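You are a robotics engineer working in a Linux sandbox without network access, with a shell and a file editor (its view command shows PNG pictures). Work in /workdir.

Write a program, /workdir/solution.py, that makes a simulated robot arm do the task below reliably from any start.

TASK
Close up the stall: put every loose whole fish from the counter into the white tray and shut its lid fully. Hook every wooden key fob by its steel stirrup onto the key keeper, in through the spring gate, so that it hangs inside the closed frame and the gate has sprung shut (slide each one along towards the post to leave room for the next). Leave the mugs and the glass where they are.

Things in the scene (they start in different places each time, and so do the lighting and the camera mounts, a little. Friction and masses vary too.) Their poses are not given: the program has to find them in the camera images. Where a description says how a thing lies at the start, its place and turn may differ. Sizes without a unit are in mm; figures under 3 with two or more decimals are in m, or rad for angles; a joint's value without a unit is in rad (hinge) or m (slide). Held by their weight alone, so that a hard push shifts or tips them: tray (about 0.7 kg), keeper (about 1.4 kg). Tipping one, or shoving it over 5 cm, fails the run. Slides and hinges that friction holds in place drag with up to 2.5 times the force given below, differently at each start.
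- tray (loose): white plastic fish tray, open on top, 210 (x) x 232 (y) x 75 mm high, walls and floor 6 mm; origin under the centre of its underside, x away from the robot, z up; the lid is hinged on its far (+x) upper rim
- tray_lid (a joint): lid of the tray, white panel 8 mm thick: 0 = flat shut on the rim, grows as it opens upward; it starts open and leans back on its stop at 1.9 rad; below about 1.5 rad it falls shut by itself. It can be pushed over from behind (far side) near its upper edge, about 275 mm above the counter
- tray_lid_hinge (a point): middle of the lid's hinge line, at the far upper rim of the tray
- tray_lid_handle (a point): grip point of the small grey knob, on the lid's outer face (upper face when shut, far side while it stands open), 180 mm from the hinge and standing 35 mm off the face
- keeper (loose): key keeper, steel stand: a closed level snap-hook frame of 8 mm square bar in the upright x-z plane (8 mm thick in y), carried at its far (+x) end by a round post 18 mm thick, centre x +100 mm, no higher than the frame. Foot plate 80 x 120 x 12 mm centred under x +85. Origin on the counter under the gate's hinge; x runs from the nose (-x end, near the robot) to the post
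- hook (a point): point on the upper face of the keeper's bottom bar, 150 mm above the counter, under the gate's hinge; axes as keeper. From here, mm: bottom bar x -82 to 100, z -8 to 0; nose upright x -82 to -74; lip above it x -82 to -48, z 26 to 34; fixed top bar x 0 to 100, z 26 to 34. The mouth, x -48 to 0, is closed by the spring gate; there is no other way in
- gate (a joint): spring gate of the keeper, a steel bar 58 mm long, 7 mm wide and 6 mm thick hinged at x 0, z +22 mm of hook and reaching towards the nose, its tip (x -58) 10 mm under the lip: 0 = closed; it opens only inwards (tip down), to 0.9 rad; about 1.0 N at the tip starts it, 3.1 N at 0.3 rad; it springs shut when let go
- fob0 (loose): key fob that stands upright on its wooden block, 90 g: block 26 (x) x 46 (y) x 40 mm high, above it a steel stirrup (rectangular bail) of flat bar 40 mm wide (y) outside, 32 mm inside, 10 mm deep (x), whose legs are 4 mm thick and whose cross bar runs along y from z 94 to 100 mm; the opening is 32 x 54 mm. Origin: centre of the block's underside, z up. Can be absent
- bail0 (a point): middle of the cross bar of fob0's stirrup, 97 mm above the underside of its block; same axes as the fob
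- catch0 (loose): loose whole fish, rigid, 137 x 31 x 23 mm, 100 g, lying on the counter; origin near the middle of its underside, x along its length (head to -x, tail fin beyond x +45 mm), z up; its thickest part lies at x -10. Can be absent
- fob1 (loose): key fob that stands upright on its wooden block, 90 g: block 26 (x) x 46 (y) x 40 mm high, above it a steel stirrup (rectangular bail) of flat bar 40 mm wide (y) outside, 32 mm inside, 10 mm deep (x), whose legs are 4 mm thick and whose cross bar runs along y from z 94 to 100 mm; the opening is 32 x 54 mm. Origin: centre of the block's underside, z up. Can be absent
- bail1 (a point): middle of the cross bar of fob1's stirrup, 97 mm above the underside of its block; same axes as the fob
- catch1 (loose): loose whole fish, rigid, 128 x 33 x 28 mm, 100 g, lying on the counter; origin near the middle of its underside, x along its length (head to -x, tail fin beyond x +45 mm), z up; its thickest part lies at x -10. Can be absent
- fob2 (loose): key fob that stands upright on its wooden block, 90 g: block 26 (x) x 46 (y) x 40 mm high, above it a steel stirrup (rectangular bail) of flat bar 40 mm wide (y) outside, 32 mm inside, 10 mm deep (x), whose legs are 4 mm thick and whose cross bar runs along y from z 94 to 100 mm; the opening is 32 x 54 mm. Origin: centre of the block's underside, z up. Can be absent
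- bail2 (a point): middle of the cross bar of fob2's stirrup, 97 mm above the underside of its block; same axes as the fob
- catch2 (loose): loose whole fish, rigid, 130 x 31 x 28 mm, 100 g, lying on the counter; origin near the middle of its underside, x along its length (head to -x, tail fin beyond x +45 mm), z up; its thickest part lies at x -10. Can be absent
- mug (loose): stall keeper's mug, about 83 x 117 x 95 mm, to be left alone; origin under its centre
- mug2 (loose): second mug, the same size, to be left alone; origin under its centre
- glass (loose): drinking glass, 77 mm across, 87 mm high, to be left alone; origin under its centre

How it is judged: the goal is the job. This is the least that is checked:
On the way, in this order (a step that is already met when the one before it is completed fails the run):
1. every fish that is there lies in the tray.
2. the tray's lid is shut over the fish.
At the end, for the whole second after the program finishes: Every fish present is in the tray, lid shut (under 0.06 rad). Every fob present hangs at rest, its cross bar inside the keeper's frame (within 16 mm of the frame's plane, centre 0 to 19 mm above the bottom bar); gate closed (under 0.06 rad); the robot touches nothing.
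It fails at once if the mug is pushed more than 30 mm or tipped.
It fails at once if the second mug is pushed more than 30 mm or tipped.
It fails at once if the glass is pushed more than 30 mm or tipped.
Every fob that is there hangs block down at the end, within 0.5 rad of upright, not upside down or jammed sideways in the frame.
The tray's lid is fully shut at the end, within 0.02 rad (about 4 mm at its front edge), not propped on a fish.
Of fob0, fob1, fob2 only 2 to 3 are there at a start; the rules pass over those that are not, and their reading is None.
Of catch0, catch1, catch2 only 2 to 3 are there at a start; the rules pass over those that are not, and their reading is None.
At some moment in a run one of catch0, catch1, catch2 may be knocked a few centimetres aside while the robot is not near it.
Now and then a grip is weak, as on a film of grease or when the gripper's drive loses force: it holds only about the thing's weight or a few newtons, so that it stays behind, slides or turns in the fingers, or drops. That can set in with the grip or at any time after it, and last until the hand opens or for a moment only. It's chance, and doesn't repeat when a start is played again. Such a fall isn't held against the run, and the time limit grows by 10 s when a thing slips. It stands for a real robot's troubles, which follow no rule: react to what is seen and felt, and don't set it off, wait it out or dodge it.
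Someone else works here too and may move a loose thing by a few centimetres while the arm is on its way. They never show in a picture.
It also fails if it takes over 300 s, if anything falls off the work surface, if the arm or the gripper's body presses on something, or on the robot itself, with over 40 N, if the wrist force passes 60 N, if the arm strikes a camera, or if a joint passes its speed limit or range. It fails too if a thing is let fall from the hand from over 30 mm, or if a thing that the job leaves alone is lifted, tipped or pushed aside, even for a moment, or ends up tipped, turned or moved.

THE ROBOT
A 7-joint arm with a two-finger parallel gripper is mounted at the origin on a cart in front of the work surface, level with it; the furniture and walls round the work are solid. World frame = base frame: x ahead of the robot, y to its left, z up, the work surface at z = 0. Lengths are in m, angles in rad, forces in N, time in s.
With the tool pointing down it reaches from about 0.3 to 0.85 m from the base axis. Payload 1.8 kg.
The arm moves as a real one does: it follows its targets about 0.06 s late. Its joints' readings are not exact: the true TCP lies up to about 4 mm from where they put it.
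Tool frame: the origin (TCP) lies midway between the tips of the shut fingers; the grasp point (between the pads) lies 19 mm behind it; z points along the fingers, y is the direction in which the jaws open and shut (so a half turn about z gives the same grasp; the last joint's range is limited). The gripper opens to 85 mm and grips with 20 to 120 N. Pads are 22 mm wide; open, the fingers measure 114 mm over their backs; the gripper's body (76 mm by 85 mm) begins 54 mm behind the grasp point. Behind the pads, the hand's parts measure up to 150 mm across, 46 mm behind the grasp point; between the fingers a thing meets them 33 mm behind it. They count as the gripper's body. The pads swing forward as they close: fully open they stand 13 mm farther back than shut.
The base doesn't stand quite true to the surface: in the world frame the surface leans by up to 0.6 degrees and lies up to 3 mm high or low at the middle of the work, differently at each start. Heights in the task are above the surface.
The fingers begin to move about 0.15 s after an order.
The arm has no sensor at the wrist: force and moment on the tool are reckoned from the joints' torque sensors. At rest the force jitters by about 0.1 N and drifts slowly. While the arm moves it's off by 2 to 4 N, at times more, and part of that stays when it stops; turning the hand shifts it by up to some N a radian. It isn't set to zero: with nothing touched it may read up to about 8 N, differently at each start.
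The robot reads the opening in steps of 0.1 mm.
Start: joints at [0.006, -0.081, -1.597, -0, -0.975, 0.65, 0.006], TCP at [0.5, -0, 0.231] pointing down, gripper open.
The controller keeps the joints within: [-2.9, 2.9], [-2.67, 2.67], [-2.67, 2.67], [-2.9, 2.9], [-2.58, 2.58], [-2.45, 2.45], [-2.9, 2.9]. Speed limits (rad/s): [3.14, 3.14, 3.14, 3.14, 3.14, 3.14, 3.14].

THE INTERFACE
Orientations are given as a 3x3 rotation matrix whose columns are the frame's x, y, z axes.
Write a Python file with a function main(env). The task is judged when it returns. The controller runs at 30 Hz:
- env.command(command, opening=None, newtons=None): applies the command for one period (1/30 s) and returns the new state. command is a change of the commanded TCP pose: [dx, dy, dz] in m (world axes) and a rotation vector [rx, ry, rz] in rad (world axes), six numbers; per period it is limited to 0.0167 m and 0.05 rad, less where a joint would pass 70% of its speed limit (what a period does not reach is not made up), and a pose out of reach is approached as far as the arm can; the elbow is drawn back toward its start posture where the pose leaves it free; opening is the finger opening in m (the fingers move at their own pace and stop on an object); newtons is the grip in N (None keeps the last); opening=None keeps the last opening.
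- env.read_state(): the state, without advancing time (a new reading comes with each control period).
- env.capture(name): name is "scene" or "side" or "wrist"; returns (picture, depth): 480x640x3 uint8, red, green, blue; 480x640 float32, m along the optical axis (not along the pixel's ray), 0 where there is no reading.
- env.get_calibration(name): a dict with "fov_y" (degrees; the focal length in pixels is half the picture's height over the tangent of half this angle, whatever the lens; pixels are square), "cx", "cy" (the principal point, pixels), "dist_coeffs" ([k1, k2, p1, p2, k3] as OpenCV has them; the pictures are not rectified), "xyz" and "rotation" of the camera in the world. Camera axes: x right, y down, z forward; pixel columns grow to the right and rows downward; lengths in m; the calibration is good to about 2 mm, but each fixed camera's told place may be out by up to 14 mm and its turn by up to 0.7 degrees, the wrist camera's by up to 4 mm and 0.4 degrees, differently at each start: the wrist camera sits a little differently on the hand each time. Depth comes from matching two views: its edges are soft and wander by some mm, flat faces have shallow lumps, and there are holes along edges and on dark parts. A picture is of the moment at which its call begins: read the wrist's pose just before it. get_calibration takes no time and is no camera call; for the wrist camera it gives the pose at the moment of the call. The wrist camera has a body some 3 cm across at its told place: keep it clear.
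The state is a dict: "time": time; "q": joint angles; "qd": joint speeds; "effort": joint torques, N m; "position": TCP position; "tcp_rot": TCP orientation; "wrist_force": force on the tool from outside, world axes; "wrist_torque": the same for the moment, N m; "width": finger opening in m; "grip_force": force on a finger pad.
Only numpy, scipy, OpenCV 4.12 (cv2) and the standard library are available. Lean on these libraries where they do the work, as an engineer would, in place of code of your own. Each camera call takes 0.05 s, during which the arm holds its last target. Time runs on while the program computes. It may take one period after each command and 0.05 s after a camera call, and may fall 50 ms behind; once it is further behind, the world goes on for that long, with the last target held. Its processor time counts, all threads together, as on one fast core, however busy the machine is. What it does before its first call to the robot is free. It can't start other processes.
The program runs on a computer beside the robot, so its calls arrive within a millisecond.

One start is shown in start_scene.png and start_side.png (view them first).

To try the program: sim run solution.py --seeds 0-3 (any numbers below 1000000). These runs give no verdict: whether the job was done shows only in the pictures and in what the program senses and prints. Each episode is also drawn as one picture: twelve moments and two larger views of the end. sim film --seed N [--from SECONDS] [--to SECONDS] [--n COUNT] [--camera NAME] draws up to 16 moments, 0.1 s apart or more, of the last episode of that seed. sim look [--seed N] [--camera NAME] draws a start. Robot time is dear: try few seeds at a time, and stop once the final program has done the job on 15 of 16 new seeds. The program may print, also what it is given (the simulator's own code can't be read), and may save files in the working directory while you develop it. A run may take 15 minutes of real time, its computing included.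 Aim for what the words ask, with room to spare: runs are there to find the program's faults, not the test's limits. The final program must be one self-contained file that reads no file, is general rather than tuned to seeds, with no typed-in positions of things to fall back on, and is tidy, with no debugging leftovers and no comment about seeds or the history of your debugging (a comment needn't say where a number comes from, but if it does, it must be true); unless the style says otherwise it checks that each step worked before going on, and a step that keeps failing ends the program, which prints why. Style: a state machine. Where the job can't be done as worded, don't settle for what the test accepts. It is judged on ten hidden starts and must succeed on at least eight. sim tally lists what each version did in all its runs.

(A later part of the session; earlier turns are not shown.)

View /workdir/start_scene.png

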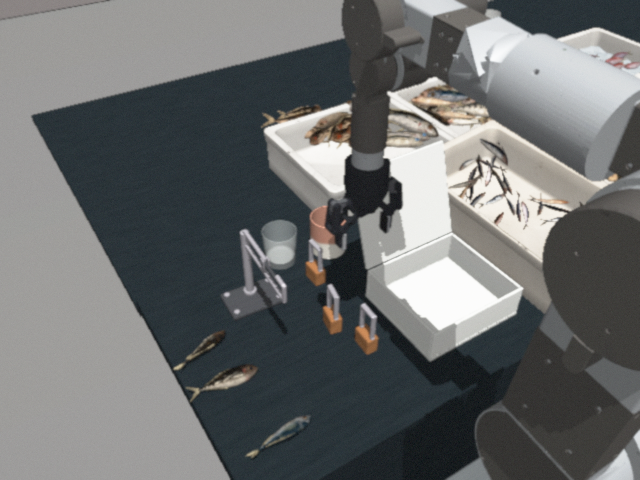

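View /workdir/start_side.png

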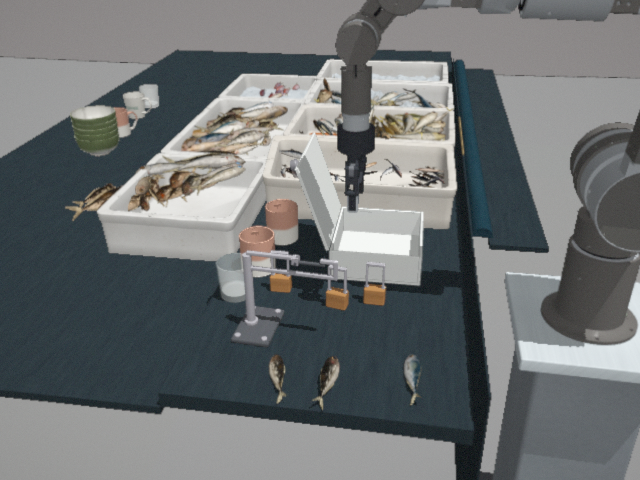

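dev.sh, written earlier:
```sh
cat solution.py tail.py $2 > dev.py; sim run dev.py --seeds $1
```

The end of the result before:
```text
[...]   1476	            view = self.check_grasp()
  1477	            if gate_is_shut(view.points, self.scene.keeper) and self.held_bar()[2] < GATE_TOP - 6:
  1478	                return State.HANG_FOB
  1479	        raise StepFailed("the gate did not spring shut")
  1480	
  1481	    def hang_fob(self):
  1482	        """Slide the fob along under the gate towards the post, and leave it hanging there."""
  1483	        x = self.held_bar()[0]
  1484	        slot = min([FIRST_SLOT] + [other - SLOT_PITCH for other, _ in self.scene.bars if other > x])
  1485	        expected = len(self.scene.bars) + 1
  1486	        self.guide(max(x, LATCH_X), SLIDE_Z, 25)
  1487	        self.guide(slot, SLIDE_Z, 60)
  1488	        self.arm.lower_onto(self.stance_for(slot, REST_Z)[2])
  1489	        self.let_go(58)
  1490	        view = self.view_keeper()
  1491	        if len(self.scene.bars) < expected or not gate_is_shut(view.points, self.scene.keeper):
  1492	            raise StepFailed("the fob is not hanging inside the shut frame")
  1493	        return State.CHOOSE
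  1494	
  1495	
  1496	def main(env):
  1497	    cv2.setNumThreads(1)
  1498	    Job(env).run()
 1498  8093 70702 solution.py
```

```bash
cd /workdir && sed -n 1,520p solution.py
```

```bash
cd /workdir && sed -n 520,1010p solution.py
```

```bash
cd /workdir && sed -n 1010,1500p solution.py
```

```bash
cd /workdir && cat ed.py dev.sh tail.py drop.py; sim tally
```

```text
"""Close up the stall: fish into the tray, lid shut, key fobs onto the keeper.

The job is a state machine (class Job). Everything is found with the wrist camera and
looked at again just before it is touched. A step that fails leads to RECOVER, which puts
down what is held and surveys the counter afresh; too many failures end the program.

Lengths are in mm, in a frame levelled to the counter (z = height above it). A "stance" is
a tool pose with level jaws: (x, y, z, yaw, tilt), where yaw is the heading of the camera's
side of the hand and a positive tilt leans the hand towards that side.
"""
from collections import Counter, namedtuple
from enum import Enum, auto
from functools import partial
from itertools import product

import cv2
import numpy as np
from scipy import ndimage, sparse, spatial
from scipy.sparse import csgraph
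from scipy.spatial.transform import Rotation

RATE = 30
TIME_LIMIT = 285
MAX_FAILURES = 5                        # of any one step

# The robot.
START_STANCE = (500, 0, 231, 0, 0)
REACH = (300, 830)
MAX_TWIST = 2.65                        # tool yaw either side of the arm's own heading
FULL_OPEN = 85
GRIP, WEAK_GRIP = 55, 12                # N
PAD_FACE_X, KNUCKLE_Z = 9.1, -66.2      # landmarks on the open fingers, tool frame
SIGHT = 640                             # the camera's depth is not trusted beyond this
SURVEY_STANCES = ((470, -90, 380, 0, 0), (640, 130, 380, 0, 0), (450, 210, 380, 0, 0))

# The tray; origin under its centre.
TRAY_HALF = np.array([105, 116])
TRAY_WALL, TRAY_RIM = 6, 75
LID_LENGTH, LID_THICKNESS, LID_OPEN = 210, 8, 1.9

# The keeper; origin at the hook point. Positions of a fob are those of its cross bar's middle.
HOOK_HEIGHT = 150
NOSE_X, LIP_END_X, POST_X, POST_END_X = -82, -48, 100, 109
FRAME_TOP, GATE_TOP = 34, 25
FAR_STAND_OFF, NEAR_STAND_OFF = -158, -112  # x of the two looks on the way to the nose
THREAD_Z = 43                           # nose midway between cross bar and block
MOUTH_X, PRESSED_Z = -38, 19            # cross bar on the gate, just below the lip
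LATCH_X, LATCH_Z = -67, 13              # between the nose and the gate's tip
SLIDE_Z, REST_Z = 8, 4.5
INSIDE_Z = 14                           # lower than this, a cross bar is below the shut gate
FIRST_SLOT, SLOT_PITCH = 68, 33

# The things to be moved.
BAR_HEIGHT = 97                         # cross bar above the fob's underside
BAR_GRIP_DEPTH = 23                     # cross bar behind the TCP
STANDING_LEAN = 0.8                     # of the hand that picks up a fallen fob to stand it up
FISH_HEAD, FISH_TAIL, FISH_HALF_WIDTH = 60, 82, 16
TAIL_GRASP = 24                         # from a fish's middle to where it gets slim
CUP_HEIGHT = 98
FISH_VOLUME = 45e3                      # under a fish's upper face, as the camera sees it

# The map of the work area.
MAP_ORIGIN, MAP_SHAPE, CELL = np.array([200, -480]), (350, 480), 2
LAYER, MAP_TOP = 5, 300
ROUTE_STEP = 14
NUDGE_LENGTH = 65
HOVER = 80                              # back from a grasp, along the tool's axis


class StepFailed(Exception):
    """A step did not have the effect it should have had."""


class GiveUp(Exception):
    """Something is wrong that trying again would not put right."""


class NoRoom(StepFailed):
    """The hand cannot get round the thing where it lies."""


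class Bump(StepFailed):
    """The hand met something it should not have."""


# ---------------------------------------------------------------- geometry

class Pose:
    """A rigid frame: rotation R and origin p."""

    def __init__(self, R, p):
        self.R, self.p = np.asarray(R, float), np.asarray(p, float)

    def __matmul__(self, other):
        return Pose(self.R @ other.R, self.outward(other.p))

    def inverse(self):
        return Pose(self.R.T, -self.p @ self.R)

    def outward(self, points):
        return np.asarray(points) @ self.R.T + self.p

    def inward(self, points):
        return (np.asarray(points) - self.p) @ self.R

    @property
    def yaw(self):
        return np.arctan2(self.R[1, 0], self.R[0, 0])


def upright(x, y, z, yaw):
    return Pose(Rotation.from_euler("z", yaw).as_matrix(), (x, y, z))


def tool_turn(yaw, tilt):
    return Rotation.from_euler("ZYX", (yaw, tilt, np.pi)).as_matrix()


def tool_pose(stance):
    return Pose(tool_turn(*stance[3:]), stance[:3])


def wrap(angle):
    return (angle + np.pi) % (2 * np.pi) - np.pi


def raised(stance, height):
    return np.asarray(stance, float) + (0, 0, height, 0, 0)


def backed_off(stance, distance):
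    """The stance drawn back along the tool's axis."""
    return np.r_[tool_pose(stance).outward((0, 0, -distance)), stance[3:]]


def reachable(positions, yaw, tilt):
    wrist = positions[:, :2] + 250 * np.sin(tilt) * np.array([np.cos(yaw), np.sin(yaw)])
    tip_radius, wrist_radius = np.linalg.norm(positions[:, :2], axis=1), np.linalg.norm(wrist, axis=1)
    twist = yaw - np.arctan2(wrist[:, 1], wrist[:, 0])
    return ((np.minimum(tip_radius, wrist_radius) > REACH[0]) & (np.maximum(tip_radius, wrist_radius) < REACH[1])
            & (abs(twist) < MAX_TWIST))


def within(points, low, high):
    return np.logical_and.reduce([(axis > a) & (axis < b) for axis, a, b in zip(points.T, low, high)])


def box(low, high, step=5):
    """Points that fill a box."""
    axes = [np.linspace(a, b, int(np.ceil((b - a) / step)) + 1) for a, b in zip(low, high)]
    return np.stack(np.meshgrid(*axes, indexing="ij"), -1).reshape(-1, len(axes))


def ends(values, share=1):
    return np.percentile(values, (share, 100 - share))


def main_axis(xy, weights=None):
    """Heading of the longest extent of flat points, taken away from the robot."""
    axis = np.linalg.eigh(np.cov(xy.T, aweights=weights))[1][:, 1]
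    return np.arctan2(*(axis if axis[0] > 0 else -axis)[::-1])


def fit_plane(points):
    """(a, b, c) of z = a x + b y + c, with outliers left out."""
    terms, keep = np.c_[points[:, :2], np.ones(len(points))], slice(None)
    for _ in range(5):
        plane = np.linalg.lstsq(terms[keep], points[keep, 2], rcond=None)[0]
        error = abs(terms @ plane - points[:, 2])
        keep = error <= 3 * np.median(error)
    return plane


def thinned(points, size):
    """Indices of one point from each cube of the given size."""
    cubes = np.floor(points / size).astype(np.int64)
    return np.unique(cubes @ 4096 ** np.arange(cubes.shape[1]), return_index=True)[1]


def underside(points):
    """The lowest point of each column: all that counts against a height map."""
    points = points[np.argsort(points[:, 2])]
    return points[thinned(points[:, :2], 5)]


def hand_shape(opening):
    """Points that fill the hand and its camera, in the tool frame."""
    tip, inner = -13 * (opening / FULL_OPEN) ** 2.5, opening / 2
    half = np.vstack([box((-11, inner, tip - 6), (11, inner + 8, tip), 4),
                      box((-11, inner, tip - 42), (11, inner + 14, tip - 6), 4),
                      box((-14, inner, tip - 55), (14, inner + 30, tip - 42)),
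                      box((-18, 0, -110), (18, min(inner + 38, 75), tip - 55)),
                      box((-38, 0, -280), (38, 43, -73), 8),
                      box((38, 0, -162), (85, 18, -126), 6)])
    return np.vstack([half, half * (1, -1, 1)])


def fish_shape():
    """Points that fill a fish; origin under its middle, x towards the tail."""
    body = box((-FISH_HEAD, -FISH_HALF_WIDTH, 0), (FISH_TAIL, FISH_HALF_WIDTH, 24), 4)
    body[:, 1] *= np.interp(body[:, 0], (-FISH_HEAD, -35, 15, 55, FISH_TAIL), (0.4, 1, 1, 0.4, 1))
    return body


FISH_SHAPE = fish_shape()
FOOT_SHAPE = box((45, -60, 12 - HOOK_HEIGHT), (125, 60, 12 - HOOK_HEIGHT), CELL)
FRAME_SHAPE = box((NOSE_X, -4, -8), (POST_END_X, 4, FRAME_TOP), CELL)
FOB_SHAPE = np.vstack([box((-13, -23, -BAR_HEIGHT), (13, 23, 40 - BAR_HEIGHT), 4),
                       box((-5, -20, 40 - BAR_HEIGHT), (5, 20, 3), 4)])


# ---------------------------------------------------------------- the arm

class Arm:
    """Smooth, force-guarded moves, with a watch on what is held."""

    def __init__(self, env):
        self.env = env
        self.level = upright(0, 0, 0, 0)    # world frame to counter frame
        self.held_width = None              # set while a load is being watched
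        self.weak_ticks = 0
        self.opening = FULL_OPEN            # as last ordered
        self.stance = np.array(START_STANCE, float)
        self.sent = tool_pose(self.stance)  # the commanded pose, world frame

    def pose(self):
        state = self.env.read_state()
        return self.level @ Pose(state["tcp_rot"], np.multiply(state["position"], 1000))

    def width(self):
        return self.env.read_state()["width"] * 1000

    def holds_something(self):
        return self.width() > self.opening + 3

    def force(self):
        return np.array(self.env.read_state()["wrist_force"])

    def wait(self, seconds):
        for _ in range(round(seconds * RATE)):
            self.env.command(np.zeros(6))

    def send(self, stance, share=1):
        """Command a stance, or a share of the way to it."""
        goal = self.level.inverse() @ tool_pose(stance)
        shift = share * (goal.p - self.sent.p)
        turn = share * Rotation.from_matrix(goal.R @ self.sent.R.T).as_rotvec()
        self.env.command(np.r_[shift / 1000, turn])
        self.sent = Pose(Rotation.from_rotvec(turn).as_matrix() @ self.sent.R, self.sent.p + shift)
        self.stance = stance

    def move(self, goal, speed=250, max_force=20):
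        """Go straight to a stance. Backs off from a bump; stops if the grip fails."""
        start, change = self.stance, np.asarray(goal, float) - self.stance
        distance, angle = np.linalg.norm(change[:3]), np.linalg.norm(change[3:] * (1, 2))
        seconds = max(distance / speed, angle / 0.85, np.sqrt(distance / 200), np.sqrt(angle))
        phase = np.linspace(0, 1, int(seconds * RATE) + 4)[1:]
        path = start + np.outer(phase ** 2 * (3 - 2 * phase), change)
        rest, push = self.force(), np.zeros(3)
        for k, stance in enumerate(path):
            self.send(stance)
            push += 0.5 * (self.force() - rest - push)
            if np.linalg.norm(push) > max_force:
                for back in path[max(k - 5, 0):k][::-1]:
                    self.send(back)
                raise Bump(f"the hand met something with {np.linalg.norm(push):.0f} N")
            if self.held_width is not None:
                self.watch_grip()

    def watch_grip(self):
        self.weak_ticks = self.weak_ticks + 1 if self.env.read_state()["grip_force"] < WEAK_GRIP else 0
        lost = self.width() < self.held_width - 8
        if lost or self.weak_ticks > RATE // 3:
            self.held_width = None
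            raise StepFailed("the load slipped out of the fingers" if lost else "the grip has gone weak")

    def settle(self, tolerance=1.0):
        """Wait until the arm has caught up with its target, making up what the controller dropped."""
        goal = tool_pose(self.stance)
        for _ in range(3):
            for tick in range(RATE):
                self.wait(1 / RATE)
                error = goal.inverse() @ self.pose()
                if (tick >= 4 and np.linalg.norm(error.p) < tolerance
                        and Rotation.from_matrix(error.R).magnitude() < 0.012):
                    return
            self.sent = self.level.inverse() @ self.pose()
            if np.linalg.norm(error.p) > 25:
                break
            for ticks_left in range(12, 0, -1):
                self.send(self.stance, 1 / ticks_left)
        self.stance = np.r_[self.pose().p, self.stance[3:]]
        raise StepFailed("the arm did not get to its target")

    def lower_onto(self, height):
        """Lower the TCP to a height, or until the load meets what is under it."""
        try:
            self.move(np.r_[self.stance[:2], height, self.stance[3:]], speed=50, max_force=9)
        except Bump:
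            pass
        self.settle(1.5)

    def start_fingers(self, opening, newtons=None):
        self.held_width, self.opening = None, opening
        self.env.command(np.zeros(6), opening / 1000, newtons)

    def fingers(self, opening, newtons=None):
        """Move the fingers and wait until they have stopped."""
        self.start_fingers(opening, newtons)
        self.wait(0.3)
        for _ in range(20):
            before = self.width()
            self.wait(0.1)
            if abs(self.width() - before) < 0.25:
                break

    def grip(self, least, most):
        """Close on a thing whose width should be between least and most.

        The fingers are sent only a little further, so that they clamp nothing else if it slips out.
        """
        self.fingers(max(least - 9, 0), GRIP)
        if not least < self.width() < most:
            raise StepFailed(f"the fingers closed to {self.width():.0f} mm, not on the thing")
        self.held_width, self.weak_ticks = self.width(), 0


# ---------------------------------------------------------------- the camera

View = namedtuple("View", "points in_tool wood dark eye depth solid")


class Camera:
    """The wrist camera, as a source of coloured points in the counter frame."""

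    def __init__(self, env, arm):
        self.env, self.arm = env, arm
        self.offset = np.zeros(3)           # error of the told place, tool frame
        lens = env.get_calibration("wrist")
        self.focal = 240 / np.tan(np.radians(lens["fov_y"]) / 2)
        self.centre = np.array([lens["cx"], lens["cy"]])
        self.distortion = np.array(lens["dist_coeffs"])
        matrix = np.array([[self.focal, 0, lens["cx"]], [0, self.focal, lens["cy"]], [0, 0, 1]])
        pixels = np.dstack(np.meshgrid(np.arange(640.0), np.arange(480.0))).reshape(-1, 1, 2)
        flat = cv2.undistortPoints(pixels, matrix, self.distortion).reshape(480, 640, 2)
        self.rays = np.dstack([flat, np.ones((480, 640))])
        self.ray_lengths = np.linalg.norm(self.rays, axis=2)

    def look(self):
        tool, told = self.arm.pose(), self.env.get_calibration("wrist")
        picture, depth = self.env.capture("wrist")
        eye = self.arm.level @ Pose(told["rotation"], np.multiply(told["xyz"], 1000))
        eye.p -= tool.R @ self.offset
        depth = depth * 1000
        filled = np.where(depth > 0, depth, np.inf)
        spread = cv2.dilate(depth, np.ones((3, 3))) - cv2.erode(filled, np.ones((3, 3)))
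        # Leave out what is smeared across an edge, and the skirt that trails behind one.
        solid = (depth > 0) & (spread < 0.03 * depth) & (cv2.erode(filled, np.ones((13, 13))) > 0.86 * depth)
        solid &= depth * self.ray_lengths < SIGHT
        _, patches, sizes, _ = cv2.connectedComponentsWithStats(solid.view(np.uint8), connectivity=4)
        solid &= sizes[patches, cv2.CC_STAT_AREA] >= 25
        points = eye.outward(self.rays[solid] * depth[solid, None])
        hue, saturation, value = cv2.cvtColor(picture, cv2.COLOR_RGB2HSV)[solid].T
        washed_out = (hue >= 13) & (saturation > 95) & (value > 195)
        wood = (hue >= 9) & (hue <= 27) & (value > 50) & ((saturation > 130) | washed_out)
        dark = (value < 125) & (hue > 60) & (hue < 125)
        return View(points, tool.inward(points), wood, dark, eye, depth, solid)

    def calibrate(self):
        """Correct the camera's told place by where it sees the fully open fingers."""
        for _ in range(2):
            seen = self.look().in_tool
            folded = np.c_[seen[:, 0], abs(seen[:, 1]) - self.arm.width() / 2, seen[:, 2]]
            faces = seen[within(folded, (3, 1, -43), (25, 5, -25)), 0]
            knuckles = seen[within(folded, (-6, 11.5, -78), (2, 16.5, -58)), 2]
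            pads = seen[within(folded, (-4, -6, -43), (4, 6, -25)), 1]
            left, right = pads[pads > 0], pads[pads < 0]
            if min(len(faces), len(knuckles), len(left), len(right)) < 30:
                raise StepFailed("the camera does not see the fingers")
            self.offset += (np.median(faces) - PAD_FACE_X, (np.median(left) + np.median(right)) / 2,
                            np.median(knuckles) - KNUCKLE_Z)

    def covers(self, view, points):
        """Which of the points the view shows anew, or shows to be gone."""
        local = view.eye.inward(points)
        flat = local[:, :2] / np.maximum(local[:, 2:], 1)
        flat *= 1 + self.distortion[0] * np.minimum(np.sum(flat ** 2, 1, keepdims=True), 1)
        pixels = flat * self.focal + self.centre
        shown = within(pixels, (2, 2), (637, 477)) & (np.linalg.norm(local, axis=1) < SIGHT)
        column, row = pixels[shown].round().astype(int).T
        beyond = cv2.dilate(view.depth, np.ones((5, 5)))[row, column] - local[shown, 2]
        shown[shown] = beyond > np.where(view.solid[row, column], -5, 15)
        return shown


# ---------------------------------------------------------------- maps and free space

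def cells(points):
    index = ((points[..., :2] - MAP_ORIGIN) / CELL).astype(int)
    return np.clip(index[..., 0], 0, MAP_SHAPE[0] - 1), np.clip(index[..., 1], 0, MAP_SHAPE[1] - 1)


def places(mask):
    return (np.argwhere(mask) + 0.5) * CELL + MAP_ORIGIN


def height_map(points):
    heights = np.zeros(MAP_SHAPE, np.float32)
    np.maximum.at(heights, cells(points), points[:, 2].astype(np.float32))
    return heights


def clusters(points, gap, least):
    """Groups of points that lie apart by about the gap or more, seen from above."""
    near = cv2.dilate((height_map(points) > 0).astype(np.uint8), np.ones((gap // CELL,) * 2))
    labels = cv2.connectedComponents(near)[1][cells(points)]
    return [points[labels == k] for k in np.flatnonzero(np.bincount(labels, minlength=1) >= least)]


class FreeSpace:
    """Sideways distance to the nearest obstacle, at every place and height."""

    def __init__(self, obstacles):
        heights = height_map(obstacles)
        heights[0, 0] = np.inf              # so that no layer is without an obstacle
        self.distance = np.empty((MAP_TOP // LAYER + 1, *MAP_SHAPE), np.uint8)
        for k, layer in enumerate(self.distance):
            free = (heights <= max(k * LAYER - 2, 0)).view(np.uint8)
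            cv2.convertScaleAbs(cv2.distanceTransform(free, cv2.DIST_L2, 3), layer, CELL)

    def gaps(self, shape, positions):
        """Room round a shape (turned as it will be) with its origin at each position."""
        points = np.atleast_2d(positions)[:, None] + underside(shape)
        layers = np.clip(points[..., 2] / LAYER, 0, len(self.distance) - 1).astype(int)
        return (self.distance[(layers, *cells(points))] * (points[..., 2] > 0)).min(1).astype(float)

    def route(self, shape, start, goal, height, waypoints, wariness):
        """Corners of a roomy level path, or None.

        The path may bend at the given grid of waypoints; wariness(xy) adds to a place's cost.
        """
        roomy, least = 24, 5
        nodes = np.vstack([start, goal, waypoints])

        def cost(xy):
            gap = self.gaps(shape, np.c_[xy, np.full(len(xy), height)])
            return np.where(gap < least, np.inf, 1 + (np.maximum(roomy - gap, 0) / 8) ** 2 + wariness(xy))

        def worst(a, b):
            return cost(np.linspace(a, b, int(np.linalg.norm(b - a) / 7) + 2)).max()

        if not np.isfinite(cost(nodes[:2])).all():
            return None
        if worst(start, goal) <= cost(nodes[:2]).max() + 0.5:
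            return [goal]
        if not len(waypoints):
            return None
        costs = cost(nodes)
        i, j = spatial.cKDTree(nodes).query_pairs(1.5 * ROUTE_STEP, output_type="ndarray").T
        weights = (np.linalg.norm(nodes[i] - nodes[j], axis=1) + 1) * (costs[i] + costs[j])
        usable = np.isfinite(weights)
        graph = sparse.csr_matrix((weights[usable], (i[usable], j[usable])), (len(nodes),) * 2)
        onward = csgraph.dijkstra(graph, False, 1, return_predecessors=True)[1]
        if onward[0] < 0:
            return None
        path, corners = [0], []
        while path[-1] != 1:
            path.append(onward[path[-1]])
        while len(path) > 1:
            skip = next(k for k in range(len(path) - 1, 0, -1) if k == 1
                        or worst(nodes[path[0]], nodes[path[k]]) <= 1.2 * costs[path[:k + 1]].max())
            corners.append(nodes[path[skip]])
            path = path[skip:]
        return corners


# ---------------------------------------------------------------- finding things

Fish = namedtuple("Fish", "pose top")               # pose: on the counter, x towards the tail
Fob = namedtuple("Fob", "pose posture")             # pose: at the middle of the cross bar
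Posture = Enum("Posture", "STANDING LYING ASKEW")   # of an askew fob, only the block's place is known


def find_tray(points, guess=None):
    """Pose of the open tray, from the lines of its rim; its floor gives the first guess."""
    heights = height_map(points)
    if guess is None:
        floor = cv2.blur((abs(heights - TRAY_WALL) < 2.5).astype(np.float32), (95, 105))
        guess = upright(*places(floor == floor.max())[0], 0, 0)
    rim = places(abs(heights - TRAY_RIM + 2) < 7)
    rim = np.c_[rim, np.zeros(len(rim))]
    rim = rim[np.all(abs(guess.inward(rim)[:, :2]) < TRAY_HALF + 60, axis=1)]
    shifts, best = np.arange(-55, 56), (0, None)
    for turn in np.arange(-0.4, 0.41, 0.01):
        frame = guess @ upright(0, 0, 0, turn)
        local, score, centre = frame.inward(rim), 0, []
        for axis, half in enumerate(TRAY_HALF - TRAY_WALL // 2):
            counts = np.bincount((local[:, axis] + 300).round().astype(int), minlength=600)
            lines = ndimage.gaussian_filter1d(counts.astype(float), 2)
            fit = lines[300 - half + shifts] + lines[300 + half + shifts]
            score += fit.max()
            centre.append(shifts[fit.argmax()] if fit.max() > 12 else 0)
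        if score > max(best[0], 30):
            best = score, frame @ upright(*centre, 0, 0)
    return best[1]


def find_keeper(points, guess=None):
    """Pose of the hook point, from the top of the frame; a guess fills in what is not seen."""
    points = points[abs(points[:, 2] - HOOK_HEIGHT - FRAME_TOP) < 4]
    if guess is not None:
        points = points[within(guess.inward(points), (-150, -70, 0), (170, 70, 70))]
    groups = clusters(points, 70, 60)
    if not groups:
        return None
    top = max(groups, key=len)
    top = top[thinned(top[:, :2], 0.7)]
    yaw = main_axis(top[:, :2])
    length = np.ptp(upright(0, 0, 0, yaw).inward(top)[:, 0])
    if length < 130 and guess is None:
```

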